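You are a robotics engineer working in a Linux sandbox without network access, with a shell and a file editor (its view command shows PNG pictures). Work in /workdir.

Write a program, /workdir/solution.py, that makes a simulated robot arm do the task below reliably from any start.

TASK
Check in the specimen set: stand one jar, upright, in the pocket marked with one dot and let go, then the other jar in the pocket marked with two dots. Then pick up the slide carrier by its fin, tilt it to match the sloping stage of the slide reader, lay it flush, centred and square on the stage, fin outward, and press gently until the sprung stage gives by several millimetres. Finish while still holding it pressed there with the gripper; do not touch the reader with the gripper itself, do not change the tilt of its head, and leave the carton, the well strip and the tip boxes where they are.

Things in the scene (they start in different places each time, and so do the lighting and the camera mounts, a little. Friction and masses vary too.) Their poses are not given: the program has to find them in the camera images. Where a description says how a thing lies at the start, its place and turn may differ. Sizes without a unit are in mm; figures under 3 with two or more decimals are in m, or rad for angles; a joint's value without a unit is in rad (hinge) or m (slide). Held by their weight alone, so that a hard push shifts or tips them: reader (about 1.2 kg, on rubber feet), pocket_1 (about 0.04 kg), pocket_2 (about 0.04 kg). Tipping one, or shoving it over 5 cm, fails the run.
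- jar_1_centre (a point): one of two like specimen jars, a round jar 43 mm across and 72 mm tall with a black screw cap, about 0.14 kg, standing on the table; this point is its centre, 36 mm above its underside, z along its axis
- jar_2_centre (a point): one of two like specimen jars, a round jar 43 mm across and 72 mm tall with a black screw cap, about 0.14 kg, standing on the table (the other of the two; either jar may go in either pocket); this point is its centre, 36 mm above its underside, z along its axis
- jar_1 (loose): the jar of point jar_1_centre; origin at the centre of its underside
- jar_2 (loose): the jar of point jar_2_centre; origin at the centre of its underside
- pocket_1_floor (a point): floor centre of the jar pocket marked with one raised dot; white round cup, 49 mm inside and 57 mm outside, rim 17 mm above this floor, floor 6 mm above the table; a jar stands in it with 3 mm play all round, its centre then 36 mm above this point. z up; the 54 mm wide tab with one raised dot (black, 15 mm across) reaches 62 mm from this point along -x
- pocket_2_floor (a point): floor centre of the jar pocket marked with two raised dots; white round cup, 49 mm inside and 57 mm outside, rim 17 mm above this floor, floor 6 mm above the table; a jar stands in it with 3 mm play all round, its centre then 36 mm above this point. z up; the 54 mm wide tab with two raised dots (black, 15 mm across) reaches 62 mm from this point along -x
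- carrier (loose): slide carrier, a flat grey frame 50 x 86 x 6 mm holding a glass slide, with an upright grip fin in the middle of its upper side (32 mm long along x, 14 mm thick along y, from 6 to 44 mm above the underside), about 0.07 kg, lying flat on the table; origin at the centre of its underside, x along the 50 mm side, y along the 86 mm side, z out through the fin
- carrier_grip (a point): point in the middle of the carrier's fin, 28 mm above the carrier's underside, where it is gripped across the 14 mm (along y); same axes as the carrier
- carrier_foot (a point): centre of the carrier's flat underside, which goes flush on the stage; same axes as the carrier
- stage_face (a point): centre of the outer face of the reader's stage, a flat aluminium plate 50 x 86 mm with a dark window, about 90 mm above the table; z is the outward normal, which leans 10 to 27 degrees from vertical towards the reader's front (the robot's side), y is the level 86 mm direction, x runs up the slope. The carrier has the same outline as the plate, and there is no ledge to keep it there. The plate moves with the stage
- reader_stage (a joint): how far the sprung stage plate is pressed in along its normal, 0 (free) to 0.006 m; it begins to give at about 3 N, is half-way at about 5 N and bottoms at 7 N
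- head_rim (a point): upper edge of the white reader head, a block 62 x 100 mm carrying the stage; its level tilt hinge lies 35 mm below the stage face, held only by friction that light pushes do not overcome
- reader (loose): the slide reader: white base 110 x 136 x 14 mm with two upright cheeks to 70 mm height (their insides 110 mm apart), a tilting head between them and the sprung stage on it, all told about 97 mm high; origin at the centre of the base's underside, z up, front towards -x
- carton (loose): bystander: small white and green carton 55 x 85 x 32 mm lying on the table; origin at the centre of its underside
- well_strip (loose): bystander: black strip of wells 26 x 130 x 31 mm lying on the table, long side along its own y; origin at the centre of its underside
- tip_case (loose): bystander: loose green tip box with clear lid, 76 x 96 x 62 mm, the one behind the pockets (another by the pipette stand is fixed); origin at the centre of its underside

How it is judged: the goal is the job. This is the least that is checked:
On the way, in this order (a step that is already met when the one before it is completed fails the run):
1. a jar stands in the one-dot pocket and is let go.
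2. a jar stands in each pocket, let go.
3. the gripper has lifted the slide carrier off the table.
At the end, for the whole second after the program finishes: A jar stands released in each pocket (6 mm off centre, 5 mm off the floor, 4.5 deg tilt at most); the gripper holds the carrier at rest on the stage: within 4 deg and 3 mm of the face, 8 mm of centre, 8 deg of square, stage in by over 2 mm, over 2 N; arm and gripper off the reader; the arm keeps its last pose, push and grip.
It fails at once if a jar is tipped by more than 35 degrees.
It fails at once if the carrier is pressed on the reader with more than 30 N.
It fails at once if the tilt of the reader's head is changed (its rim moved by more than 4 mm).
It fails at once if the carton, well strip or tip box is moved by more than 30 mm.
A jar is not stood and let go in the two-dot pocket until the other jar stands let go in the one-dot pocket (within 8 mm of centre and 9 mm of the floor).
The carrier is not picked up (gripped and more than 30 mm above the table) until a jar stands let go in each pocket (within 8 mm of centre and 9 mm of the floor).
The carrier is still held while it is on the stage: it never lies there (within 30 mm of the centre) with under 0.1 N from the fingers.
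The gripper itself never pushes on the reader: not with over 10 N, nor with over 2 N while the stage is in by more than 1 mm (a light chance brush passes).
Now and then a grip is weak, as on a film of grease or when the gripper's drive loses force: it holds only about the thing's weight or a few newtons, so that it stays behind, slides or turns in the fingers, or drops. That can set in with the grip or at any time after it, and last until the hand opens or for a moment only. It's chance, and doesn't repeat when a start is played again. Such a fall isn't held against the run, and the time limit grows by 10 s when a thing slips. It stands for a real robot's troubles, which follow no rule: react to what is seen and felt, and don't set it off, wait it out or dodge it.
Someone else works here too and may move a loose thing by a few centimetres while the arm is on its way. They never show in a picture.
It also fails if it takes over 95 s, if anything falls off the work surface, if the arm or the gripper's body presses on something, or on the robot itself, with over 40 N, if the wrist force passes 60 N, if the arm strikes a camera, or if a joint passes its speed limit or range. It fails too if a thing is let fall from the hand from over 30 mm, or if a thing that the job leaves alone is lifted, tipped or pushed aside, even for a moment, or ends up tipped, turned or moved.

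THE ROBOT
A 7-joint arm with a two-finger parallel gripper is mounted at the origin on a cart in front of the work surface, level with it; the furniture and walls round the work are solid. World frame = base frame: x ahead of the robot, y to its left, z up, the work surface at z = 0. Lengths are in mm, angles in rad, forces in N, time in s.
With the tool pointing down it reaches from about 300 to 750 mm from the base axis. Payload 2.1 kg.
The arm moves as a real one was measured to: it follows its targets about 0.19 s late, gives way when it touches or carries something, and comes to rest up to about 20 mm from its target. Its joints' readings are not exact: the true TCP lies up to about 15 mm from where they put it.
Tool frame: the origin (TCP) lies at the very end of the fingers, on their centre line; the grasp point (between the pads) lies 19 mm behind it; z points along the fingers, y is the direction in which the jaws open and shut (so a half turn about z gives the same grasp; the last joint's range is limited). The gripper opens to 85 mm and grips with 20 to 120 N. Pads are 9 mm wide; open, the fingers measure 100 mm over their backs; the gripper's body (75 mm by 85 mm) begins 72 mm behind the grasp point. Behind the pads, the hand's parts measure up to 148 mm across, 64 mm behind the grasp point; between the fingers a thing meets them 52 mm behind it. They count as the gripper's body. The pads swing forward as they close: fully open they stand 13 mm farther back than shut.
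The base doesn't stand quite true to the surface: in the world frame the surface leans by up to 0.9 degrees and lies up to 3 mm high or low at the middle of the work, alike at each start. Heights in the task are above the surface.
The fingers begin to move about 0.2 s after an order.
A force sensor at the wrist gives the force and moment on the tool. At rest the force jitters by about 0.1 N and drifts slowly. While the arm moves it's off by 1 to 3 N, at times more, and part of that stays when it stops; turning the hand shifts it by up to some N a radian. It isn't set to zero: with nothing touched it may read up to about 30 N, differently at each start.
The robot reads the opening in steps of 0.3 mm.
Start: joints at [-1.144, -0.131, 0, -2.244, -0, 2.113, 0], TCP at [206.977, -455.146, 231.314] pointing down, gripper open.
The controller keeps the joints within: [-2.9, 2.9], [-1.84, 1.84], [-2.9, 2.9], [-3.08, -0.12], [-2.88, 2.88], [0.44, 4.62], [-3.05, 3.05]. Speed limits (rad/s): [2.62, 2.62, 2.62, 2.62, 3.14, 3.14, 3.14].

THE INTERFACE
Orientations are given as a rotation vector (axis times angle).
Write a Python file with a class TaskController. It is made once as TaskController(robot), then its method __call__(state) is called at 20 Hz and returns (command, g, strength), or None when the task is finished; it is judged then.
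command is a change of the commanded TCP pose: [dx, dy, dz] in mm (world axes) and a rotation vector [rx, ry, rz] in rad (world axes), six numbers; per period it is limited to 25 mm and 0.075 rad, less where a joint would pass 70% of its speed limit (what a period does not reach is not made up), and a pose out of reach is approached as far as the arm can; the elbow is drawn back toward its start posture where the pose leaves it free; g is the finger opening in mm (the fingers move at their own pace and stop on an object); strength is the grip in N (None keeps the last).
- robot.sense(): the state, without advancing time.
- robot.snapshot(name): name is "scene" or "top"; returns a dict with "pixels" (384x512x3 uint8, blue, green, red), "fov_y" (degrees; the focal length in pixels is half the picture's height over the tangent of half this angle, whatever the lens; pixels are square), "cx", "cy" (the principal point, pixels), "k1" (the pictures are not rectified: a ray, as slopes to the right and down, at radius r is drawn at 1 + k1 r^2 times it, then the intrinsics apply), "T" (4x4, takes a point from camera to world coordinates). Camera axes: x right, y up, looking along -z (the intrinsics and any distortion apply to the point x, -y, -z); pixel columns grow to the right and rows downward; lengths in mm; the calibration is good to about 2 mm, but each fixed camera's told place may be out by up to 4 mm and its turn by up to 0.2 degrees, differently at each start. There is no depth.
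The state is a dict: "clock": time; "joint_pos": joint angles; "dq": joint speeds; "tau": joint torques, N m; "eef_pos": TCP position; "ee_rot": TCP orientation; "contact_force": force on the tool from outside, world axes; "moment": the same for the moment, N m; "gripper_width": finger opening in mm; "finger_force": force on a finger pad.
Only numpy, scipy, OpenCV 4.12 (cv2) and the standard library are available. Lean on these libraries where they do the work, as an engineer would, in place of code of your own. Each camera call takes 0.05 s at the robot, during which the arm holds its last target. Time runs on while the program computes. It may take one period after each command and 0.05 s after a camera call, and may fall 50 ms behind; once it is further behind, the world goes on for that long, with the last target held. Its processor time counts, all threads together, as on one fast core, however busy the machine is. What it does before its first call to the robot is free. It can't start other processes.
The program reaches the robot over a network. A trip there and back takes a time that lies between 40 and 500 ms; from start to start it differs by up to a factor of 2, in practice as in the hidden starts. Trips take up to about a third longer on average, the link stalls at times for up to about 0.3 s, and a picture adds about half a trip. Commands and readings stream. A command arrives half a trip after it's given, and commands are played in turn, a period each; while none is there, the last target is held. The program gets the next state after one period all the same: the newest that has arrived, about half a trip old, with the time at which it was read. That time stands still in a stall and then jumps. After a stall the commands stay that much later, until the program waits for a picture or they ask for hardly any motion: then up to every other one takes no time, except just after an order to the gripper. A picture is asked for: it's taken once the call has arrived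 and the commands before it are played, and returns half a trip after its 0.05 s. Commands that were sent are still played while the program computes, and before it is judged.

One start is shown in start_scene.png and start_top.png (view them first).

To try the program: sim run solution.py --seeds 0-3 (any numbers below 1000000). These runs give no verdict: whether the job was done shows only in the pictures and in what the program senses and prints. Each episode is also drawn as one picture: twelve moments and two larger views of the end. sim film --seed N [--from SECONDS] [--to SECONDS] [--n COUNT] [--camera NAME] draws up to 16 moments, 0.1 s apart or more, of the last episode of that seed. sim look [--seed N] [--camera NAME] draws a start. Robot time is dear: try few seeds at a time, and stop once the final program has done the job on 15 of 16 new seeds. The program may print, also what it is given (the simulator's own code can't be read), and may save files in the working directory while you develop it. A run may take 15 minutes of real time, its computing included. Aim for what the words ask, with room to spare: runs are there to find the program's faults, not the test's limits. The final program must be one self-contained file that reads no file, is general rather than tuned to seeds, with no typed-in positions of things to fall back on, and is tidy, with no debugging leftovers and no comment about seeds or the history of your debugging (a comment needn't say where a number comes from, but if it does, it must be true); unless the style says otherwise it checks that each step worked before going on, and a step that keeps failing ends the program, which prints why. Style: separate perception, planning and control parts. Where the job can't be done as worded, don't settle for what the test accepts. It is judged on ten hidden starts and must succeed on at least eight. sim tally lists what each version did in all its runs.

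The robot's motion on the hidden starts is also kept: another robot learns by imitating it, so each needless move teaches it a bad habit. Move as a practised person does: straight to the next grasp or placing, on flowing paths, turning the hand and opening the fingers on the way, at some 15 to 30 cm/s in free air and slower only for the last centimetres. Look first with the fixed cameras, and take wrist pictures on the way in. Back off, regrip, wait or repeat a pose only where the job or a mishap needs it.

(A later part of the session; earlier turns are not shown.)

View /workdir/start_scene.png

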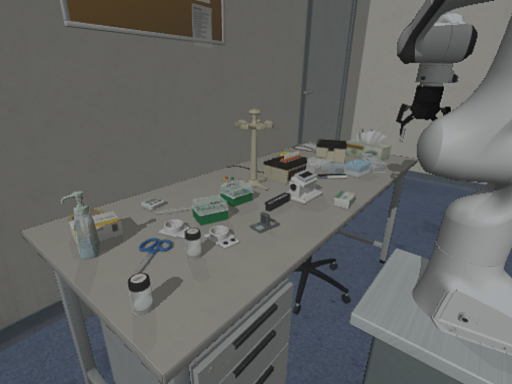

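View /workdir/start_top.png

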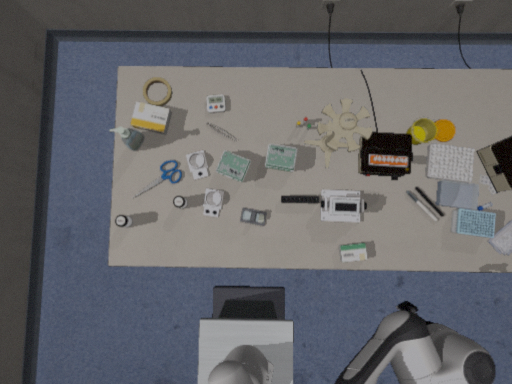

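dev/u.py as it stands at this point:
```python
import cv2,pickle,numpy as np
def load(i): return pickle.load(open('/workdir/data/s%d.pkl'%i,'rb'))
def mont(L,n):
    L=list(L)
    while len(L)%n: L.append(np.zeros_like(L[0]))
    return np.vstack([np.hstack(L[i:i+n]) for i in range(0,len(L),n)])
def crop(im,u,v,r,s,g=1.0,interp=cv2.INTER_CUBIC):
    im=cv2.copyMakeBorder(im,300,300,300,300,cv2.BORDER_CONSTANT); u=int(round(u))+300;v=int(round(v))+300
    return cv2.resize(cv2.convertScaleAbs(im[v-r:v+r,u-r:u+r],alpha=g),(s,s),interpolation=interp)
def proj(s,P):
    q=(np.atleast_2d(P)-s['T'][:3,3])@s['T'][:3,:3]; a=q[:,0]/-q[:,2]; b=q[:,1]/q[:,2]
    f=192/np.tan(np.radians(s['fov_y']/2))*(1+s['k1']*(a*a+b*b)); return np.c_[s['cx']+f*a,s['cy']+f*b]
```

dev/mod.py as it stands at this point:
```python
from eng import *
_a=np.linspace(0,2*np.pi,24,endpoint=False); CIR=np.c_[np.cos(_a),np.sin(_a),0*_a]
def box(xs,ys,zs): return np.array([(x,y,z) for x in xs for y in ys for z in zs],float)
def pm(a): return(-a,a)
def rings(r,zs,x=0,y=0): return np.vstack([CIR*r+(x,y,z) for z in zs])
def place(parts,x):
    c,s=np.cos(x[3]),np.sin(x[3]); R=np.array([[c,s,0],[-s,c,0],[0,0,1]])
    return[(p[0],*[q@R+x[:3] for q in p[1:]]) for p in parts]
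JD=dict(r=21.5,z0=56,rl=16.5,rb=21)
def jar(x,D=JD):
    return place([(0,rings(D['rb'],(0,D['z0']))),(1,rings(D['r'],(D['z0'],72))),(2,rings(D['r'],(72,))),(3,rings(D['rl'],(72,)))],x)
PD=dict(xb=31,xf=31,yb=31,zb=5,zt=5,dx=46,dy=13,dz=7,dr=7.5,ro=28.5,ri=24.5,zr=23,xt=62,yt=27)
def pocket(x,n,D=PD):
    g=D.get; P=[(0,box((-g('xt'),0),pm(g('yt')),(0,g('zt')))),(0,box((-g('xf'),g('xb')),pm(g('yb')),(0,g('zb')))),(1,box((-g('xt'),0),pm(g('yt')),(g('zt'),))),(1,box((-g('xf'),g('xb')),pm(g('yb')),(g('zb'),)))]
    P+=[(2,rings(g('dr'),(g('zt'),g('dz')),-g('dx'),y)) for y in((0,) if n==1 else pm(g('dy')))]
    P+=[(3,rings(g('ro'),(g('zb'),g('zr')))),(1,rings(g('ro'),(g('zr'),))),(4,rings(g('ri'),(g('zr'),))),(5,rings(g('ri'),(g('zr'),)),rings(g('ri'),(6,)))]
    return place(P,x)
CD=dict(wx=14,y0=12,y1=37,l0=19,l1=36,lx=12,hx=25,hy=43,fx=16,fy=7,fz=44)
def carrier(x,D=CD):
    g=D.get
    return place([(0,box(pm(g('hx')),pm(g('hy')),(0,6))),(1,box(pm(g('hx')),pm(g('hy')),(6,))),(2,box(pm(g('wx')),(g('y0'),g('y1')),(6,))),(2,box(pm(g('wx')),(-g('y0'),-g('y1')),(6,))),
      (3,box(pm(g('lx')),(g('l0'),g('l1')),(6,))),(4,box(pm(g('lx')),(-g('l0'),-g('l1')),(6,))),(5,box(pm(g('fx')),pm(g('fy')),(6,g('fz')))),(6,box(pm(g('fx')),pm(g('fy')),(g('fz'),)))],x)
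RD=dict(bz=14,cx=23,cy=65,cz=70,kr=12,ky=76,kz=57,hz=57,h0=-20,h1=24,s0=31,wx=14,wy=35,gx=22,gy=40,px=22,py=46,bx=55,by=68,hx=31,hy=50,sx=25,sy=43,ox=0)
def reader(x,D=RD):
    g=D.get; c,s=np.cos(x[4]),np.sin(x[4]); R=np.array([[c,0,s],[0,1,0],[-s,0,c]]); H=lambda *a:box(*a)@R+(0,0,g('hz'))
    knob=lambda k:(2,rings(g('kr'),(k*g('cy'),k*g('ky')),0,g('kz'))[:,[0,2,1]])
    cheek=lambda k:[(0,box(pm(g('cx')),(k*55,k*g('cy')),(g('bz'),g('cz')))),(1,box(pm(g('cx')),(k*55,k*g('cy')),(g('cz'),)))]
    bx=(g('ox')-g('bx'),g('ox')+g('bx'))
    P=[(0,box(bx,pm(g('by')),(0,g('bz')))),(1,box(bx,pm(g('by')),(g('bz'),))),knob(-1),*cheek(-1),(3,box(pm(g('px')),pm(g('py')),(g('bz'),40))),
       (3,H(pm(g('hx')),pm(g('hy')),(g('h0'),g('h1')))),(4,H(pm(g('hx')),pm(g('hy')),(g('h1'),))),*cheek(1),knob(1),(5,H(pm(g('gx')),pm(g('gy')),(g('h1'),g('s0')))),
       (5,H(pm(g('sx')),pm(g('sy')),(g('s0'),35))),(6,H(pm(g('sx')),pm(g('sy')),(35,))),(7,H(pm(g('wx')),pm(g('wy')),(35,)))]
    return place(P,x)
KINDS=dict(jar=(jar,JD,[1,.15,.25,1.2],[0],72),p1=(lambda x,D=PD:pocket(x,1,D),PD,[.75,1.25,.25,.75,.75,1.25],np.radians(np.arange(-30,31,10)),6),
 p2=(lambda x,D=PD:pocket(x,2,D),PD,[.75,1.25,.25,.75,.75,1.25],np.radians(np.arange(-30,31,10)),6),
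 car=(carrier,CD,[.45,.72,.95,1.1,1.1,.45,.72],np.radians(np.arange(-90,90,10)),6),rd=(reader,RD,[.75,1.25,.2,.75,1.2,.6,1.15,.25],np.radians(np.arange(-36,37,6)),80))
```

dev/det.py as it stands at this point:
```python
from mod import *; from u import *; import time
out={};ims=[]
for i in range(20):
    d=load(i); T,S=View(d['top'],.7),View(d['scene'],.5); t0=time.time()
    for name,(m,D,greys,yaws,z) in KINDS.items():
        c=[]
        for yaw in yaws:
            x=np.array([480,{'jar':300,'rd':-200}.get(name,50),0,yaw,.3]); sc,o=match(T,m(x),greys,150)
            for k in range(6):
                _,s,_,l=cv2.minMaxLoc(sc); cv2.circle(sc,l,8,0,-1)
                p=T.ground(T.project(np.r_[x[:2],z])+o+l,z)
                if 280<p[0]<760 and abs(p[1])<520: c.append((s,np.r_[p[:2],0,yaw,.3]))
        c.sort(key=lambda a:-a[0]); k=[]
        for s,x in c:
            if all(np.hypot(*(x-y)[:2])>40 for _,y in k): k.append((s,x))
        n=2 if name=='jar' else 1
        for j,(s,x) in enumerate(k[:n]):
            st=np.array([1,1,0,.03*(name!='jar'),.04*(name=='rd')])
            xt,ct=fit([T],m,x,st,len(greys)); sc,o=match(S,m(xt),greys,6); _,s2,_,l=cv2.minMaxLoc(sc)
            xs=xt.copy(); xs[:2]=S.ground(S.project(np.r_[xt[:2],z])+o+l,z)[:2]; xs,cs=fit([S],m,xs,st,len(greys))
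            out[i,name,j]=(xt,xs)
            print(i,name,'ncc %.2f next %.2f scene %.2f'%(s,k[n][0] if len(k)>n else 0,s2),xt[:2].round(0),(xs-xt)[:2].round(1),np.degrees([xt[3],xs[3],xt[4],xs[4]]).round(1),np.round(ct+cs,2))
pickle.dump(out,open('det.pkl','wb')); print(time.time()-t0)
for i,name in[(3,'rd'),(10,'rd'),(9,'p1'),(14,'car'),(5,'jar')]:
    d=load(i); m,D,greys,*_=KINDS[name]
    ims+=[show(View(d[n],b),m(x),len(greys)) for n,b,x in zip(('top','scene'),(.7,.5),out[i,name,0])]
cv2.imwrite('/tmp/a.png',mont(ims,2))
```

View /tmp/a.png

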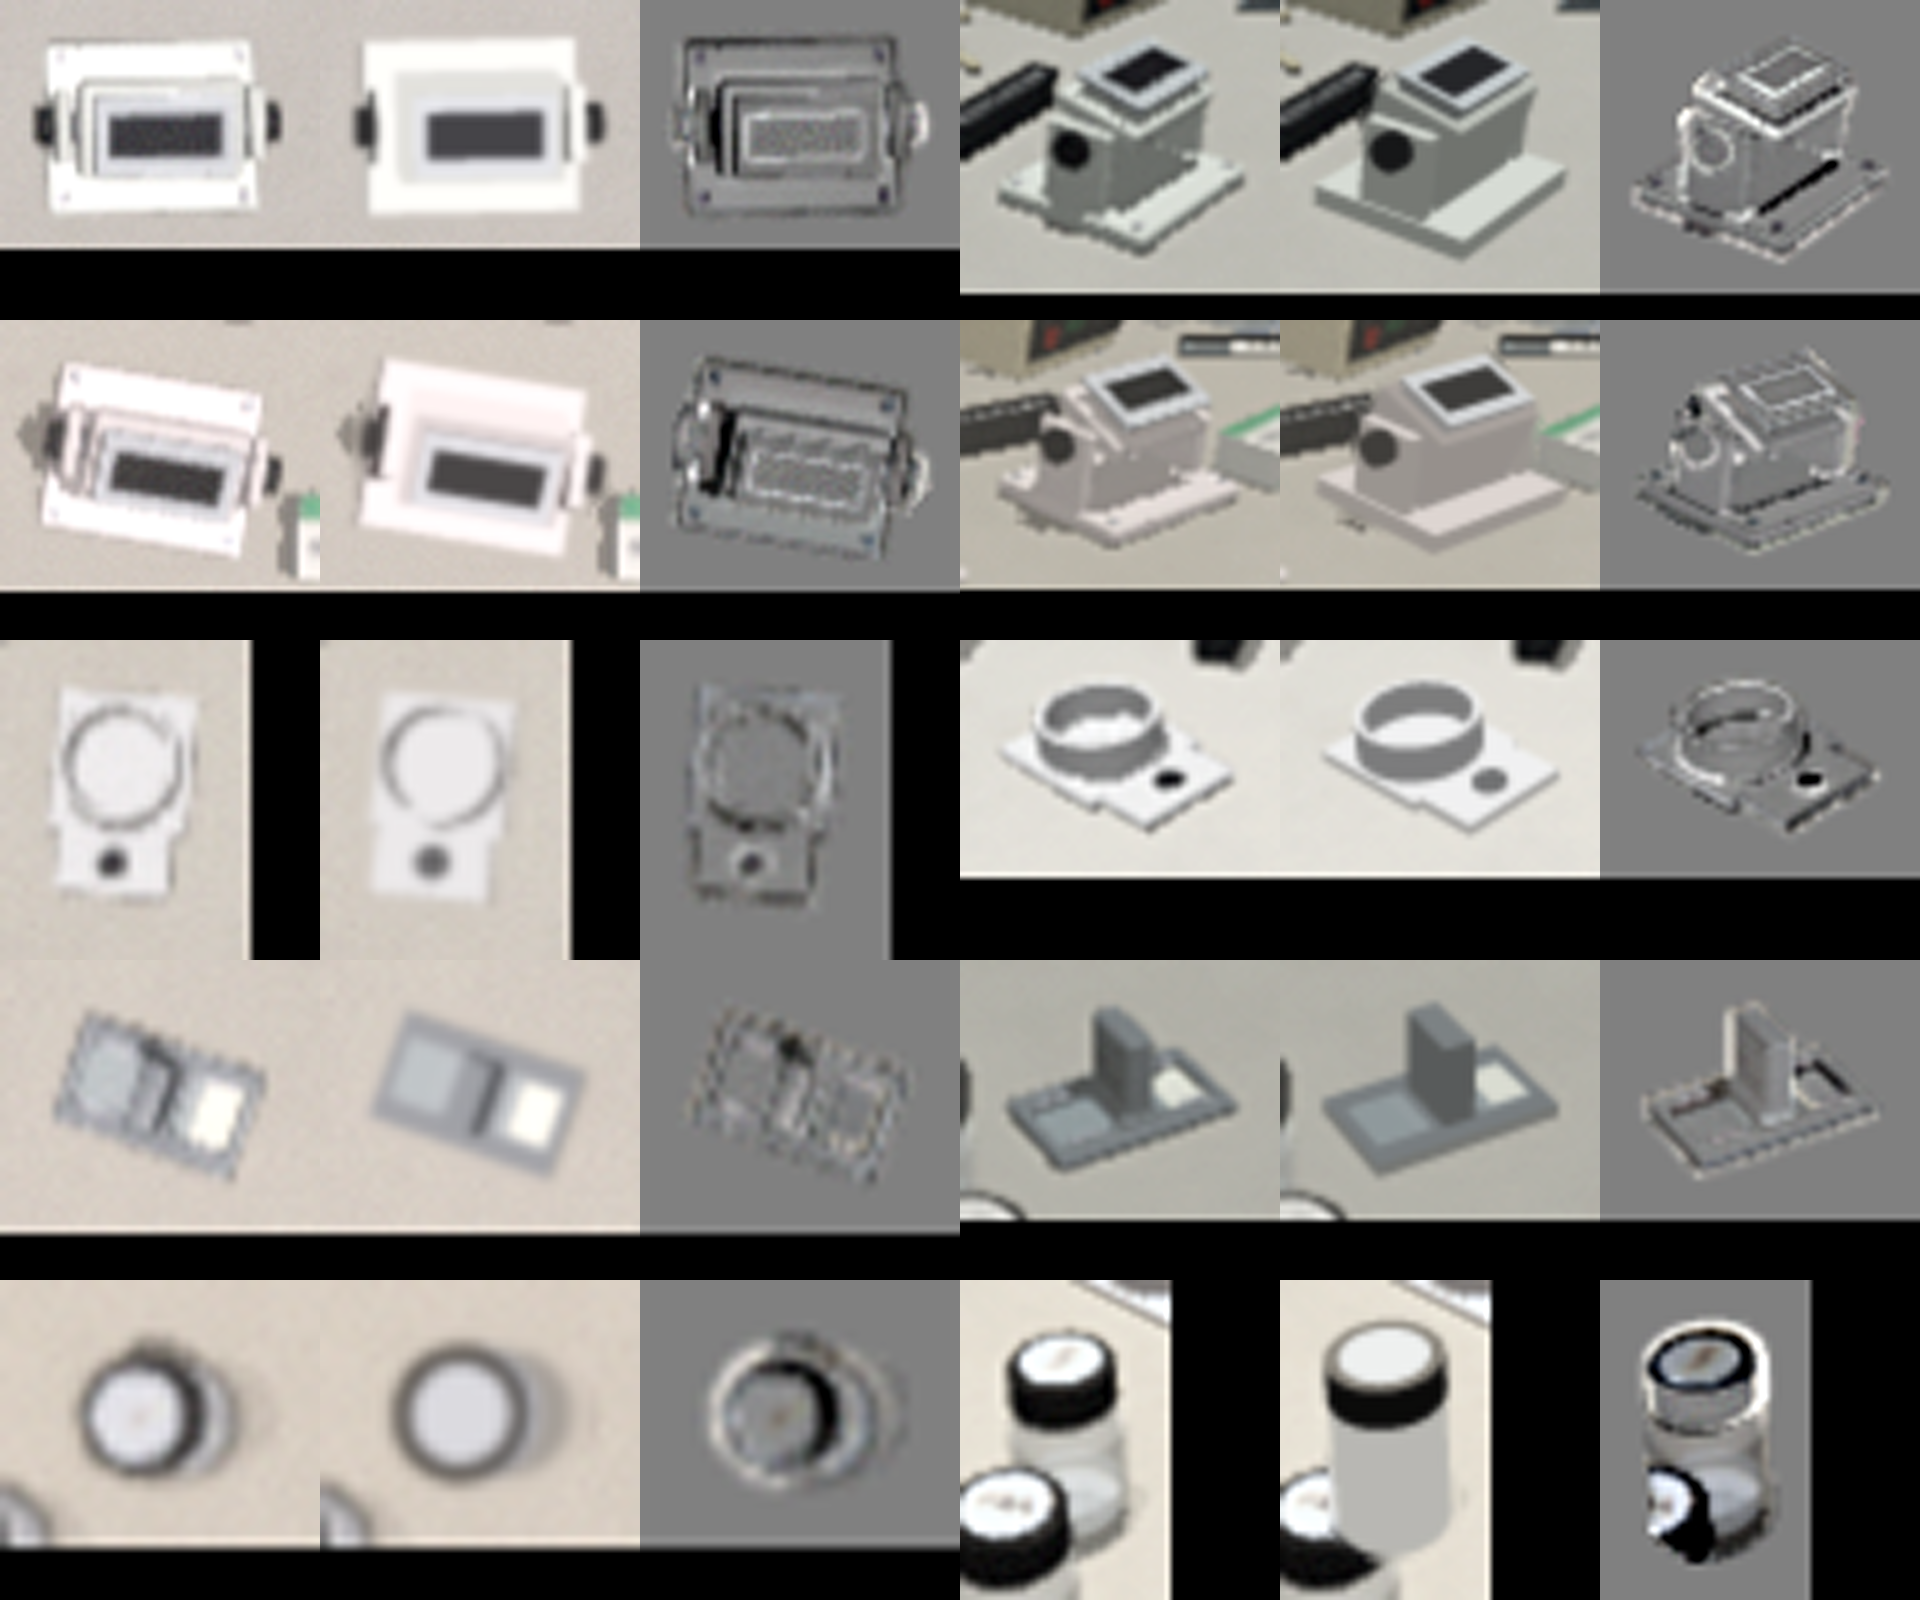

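```bash
cd /workdir/dev; export OMP_NUM_THREADS=1 OPENBLAS_NUM_THREADS=1
python3 - <<'E'
s=open('mod.py').read()
s=s.replace("JD=dict(r=21.5,z0=56,rl=16.5,rb=21)","JD=dict(r=20,z0=56,rl=15,rt=19,z1=70)")
s=s.replace("[(0,rings(D['rb'],(0,D['z0']))),(1,rings(D['r'],(D['z0'],72))),(2,rings(D['r'],(72,))),(3,rings(D['rl'],(72,)))]","[(0,np.vstack([rings(D['r'],(D['z0'],D['z1'])),rings(D['rt'],(72,))])),(1,rings(D['rt'],(72,))),(2,rings(D['rl'],(72,)))]").replace("[1,.15,.25,1.2]","[.15,.25,1.2]")
s=s.replace("zb=5,zt=5,dx=46,dy=13,dz=7,dr=7.5","zb=4,zt=4,dx=46,dy=13,dz=5,dr=6.5,zf=6").replace("rings(g('ri'),(6,))","rings(g('ri'),(g('zf'),))")
open('mod.py','w').write(s)
E
cat > caldim.py <<'E'
from mod import *; from u import *; import sys
names=sys.argv[1].split(','); fixed=sys.argv[2].split(',')
out=pickle.load(open('det.pkl','rb')); items=[]
for (i,name,j),xs in out.items():
    if name in names and i not in(2,11):
        d=load(i)
        for n,b,x in zip(('top','scene'),(.7,.5),xs): items.append([View(d[n],b),name,x.copy(),n,i])
D=KINDS[names[0]][1]; keys=[k for k in D if k not in fixed]
st=np.array([1,1,0,.03*(names[0]!='jar'),.04*(names[0]=='rd')]); idx=np.flatnonzero(st); n=len(idx)
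for it in range(14):
    HH=np.eye(len(keys))*2; gg=0; keep=[]; cs=[]
    for v,name,x,*_ in items:
        m,_,gr,*_=KINDS[name]
        H,g,c=normal(v,lambda y:m(y[:5],{**D,**dict(zip(keys,y[5:]))}),np.r_[x,[D[k] for k in keys]],np.r_[st,np.ones(len(keys))*.8],len(gr)); cs.append(c)
        A=np.linalg.inv(H[:n,:n]+.02*np.eye(n)); B=H[:n,n:]; HH+=H[n:,n:]-B.T@A@B; gg=gg+g[n:]-B.T@A@g[:n]; keep.append((A,B,g[:n]))
    dd=np.linalg.solve(HH,gg)
    for k,e in zip(keys,dd): D[k]+=float(e)*.8*1.4
    for I,(A,B,g) in zip(items,keep): I[2][idx]+=1.4*st[idx]*(A@(g-B@dd))
print(names,np.mean(cs),{k:round(v,1) for k,v in D.items()})
X=np.array([I[2] for I in items]); d=np.degrees(X[1::2,3:]-X[::2,3:]); print('yaw,tilt diff',d.mean(0),d.std(0))
for cam in('top','scene'):
  r=[]
  for b in(.3,.4,.5,.6,.7,.8):
    c=[]
    for v,name,x,n_,_ in items:
        if n_==cam:
            m,_,gr,*_=KINDS[name]; b0=v.blur; v.blur=b; w=v.window(m(x),6); e=explain(v,w,v.cover(m(x),w,len(gr))); c.append(np.log(1/e[4]).sum()); v.blur=b0
    r.append(np.mean(c))
  print(cam,np.round(r))
cv2.imwrite('/tmp/%s.png'%names[0],mont([show(v,KINDS[name][0](x),len(KINDS[name][2])) for v,name,x,*_ in items[4:6]+items[18:20]],2))
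E
python3 caldim.py jar x & python3 caldim.py p1,p2 zr & python3 caldim.py car x & python3 caldim.py rd bz & wait
python3 -c "
import cv2,numpy as np
cv2.imwrite('/tmp/a.png',cv2.resize(np.vstack([cv2.imread('/tmp/%s.png'%n) for n in ('jar','p1','car','rd')]),None,fx=.75,fy=.75))"
```

View /tmp/a.png

```text
['jar'] 0.32000331203242927 {'r': 19.3, 'z0': 55.1, 'rl': 14.8, 'rt': 17.2, 'z1': 69.9}
yaw,tilt diff [0. 0.] [0. 0.]
top [62. 66. 57. 56. 66. 82.]
scene [150. 150. 132. 133. 154. 182.]
['car'] 0.24057260916323114 {'wx': 17.4, 'y0': 12.5, 'y1': 35.7, 'l0': 18.4, 'l1': 36.3, 'lx': 11.6, 'hx': 23.8, 'hy': 42.0, 'fx': 14.0, 'fy': 6.2, 'fz': 42.8}
yaw,tilt diff [0.64953403 0.        ] [0.91703042 0.        ]
top [108. 112. 103.  94.  89.  87.]
scene [168. 166. 157. 160. 171. 186.]
['p1', 'p2'] 0.21669571814767186 {'xb': 30.5, 'xf': 31.9, 'yb': 31.9, 'zb': 6.6, 'zt': 6.7, 'dx': 46.9, 'dy': 13.0, 'dz': 8.9, 'dr': 5.9, 'zf': 6.9, 'ro': 27.7, 'ri': 23.9, 'zr': 23, 'xt': 61.1, 'yt': 25.8}
yaw,tilt diff [0.70696378 0.        ] [0.57706463 0.        ]
top [120. 116. 102.  96.  99. 108.]
scene [197. 194. 184. 189. 208. 231.]
['rd'] 0.38777701237303414 {'bz': 14, 'cx': 20.1, 'cy': 64.6, 'cz': 70.2, 'kr': 11.1, 'ky': 74.0, 'kz': 57.8, 'hz': 58.2, 'h0': 4.0, 'h1': 18.0, 's0': 32.4, 'wx': 12.2, 'wy': 33.6, 'gx': 24.8, 'gy': 34.4, 'px': 27.6, 'py': 48.3, 'bx': 52.8, 'by': 66.5, 'hx': 29.7, 'hy': 49.3, 'sx': 25.5, 'sy': 44.0, 'ox': -0.4}
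yaw,tilt diff [-0.08121168  0.36829062] [0.44391565 1.16208218]
top [607. 599. 541. 510. 515. 541.]
scene [562. 562. 539. 541. 570. 610.]
```

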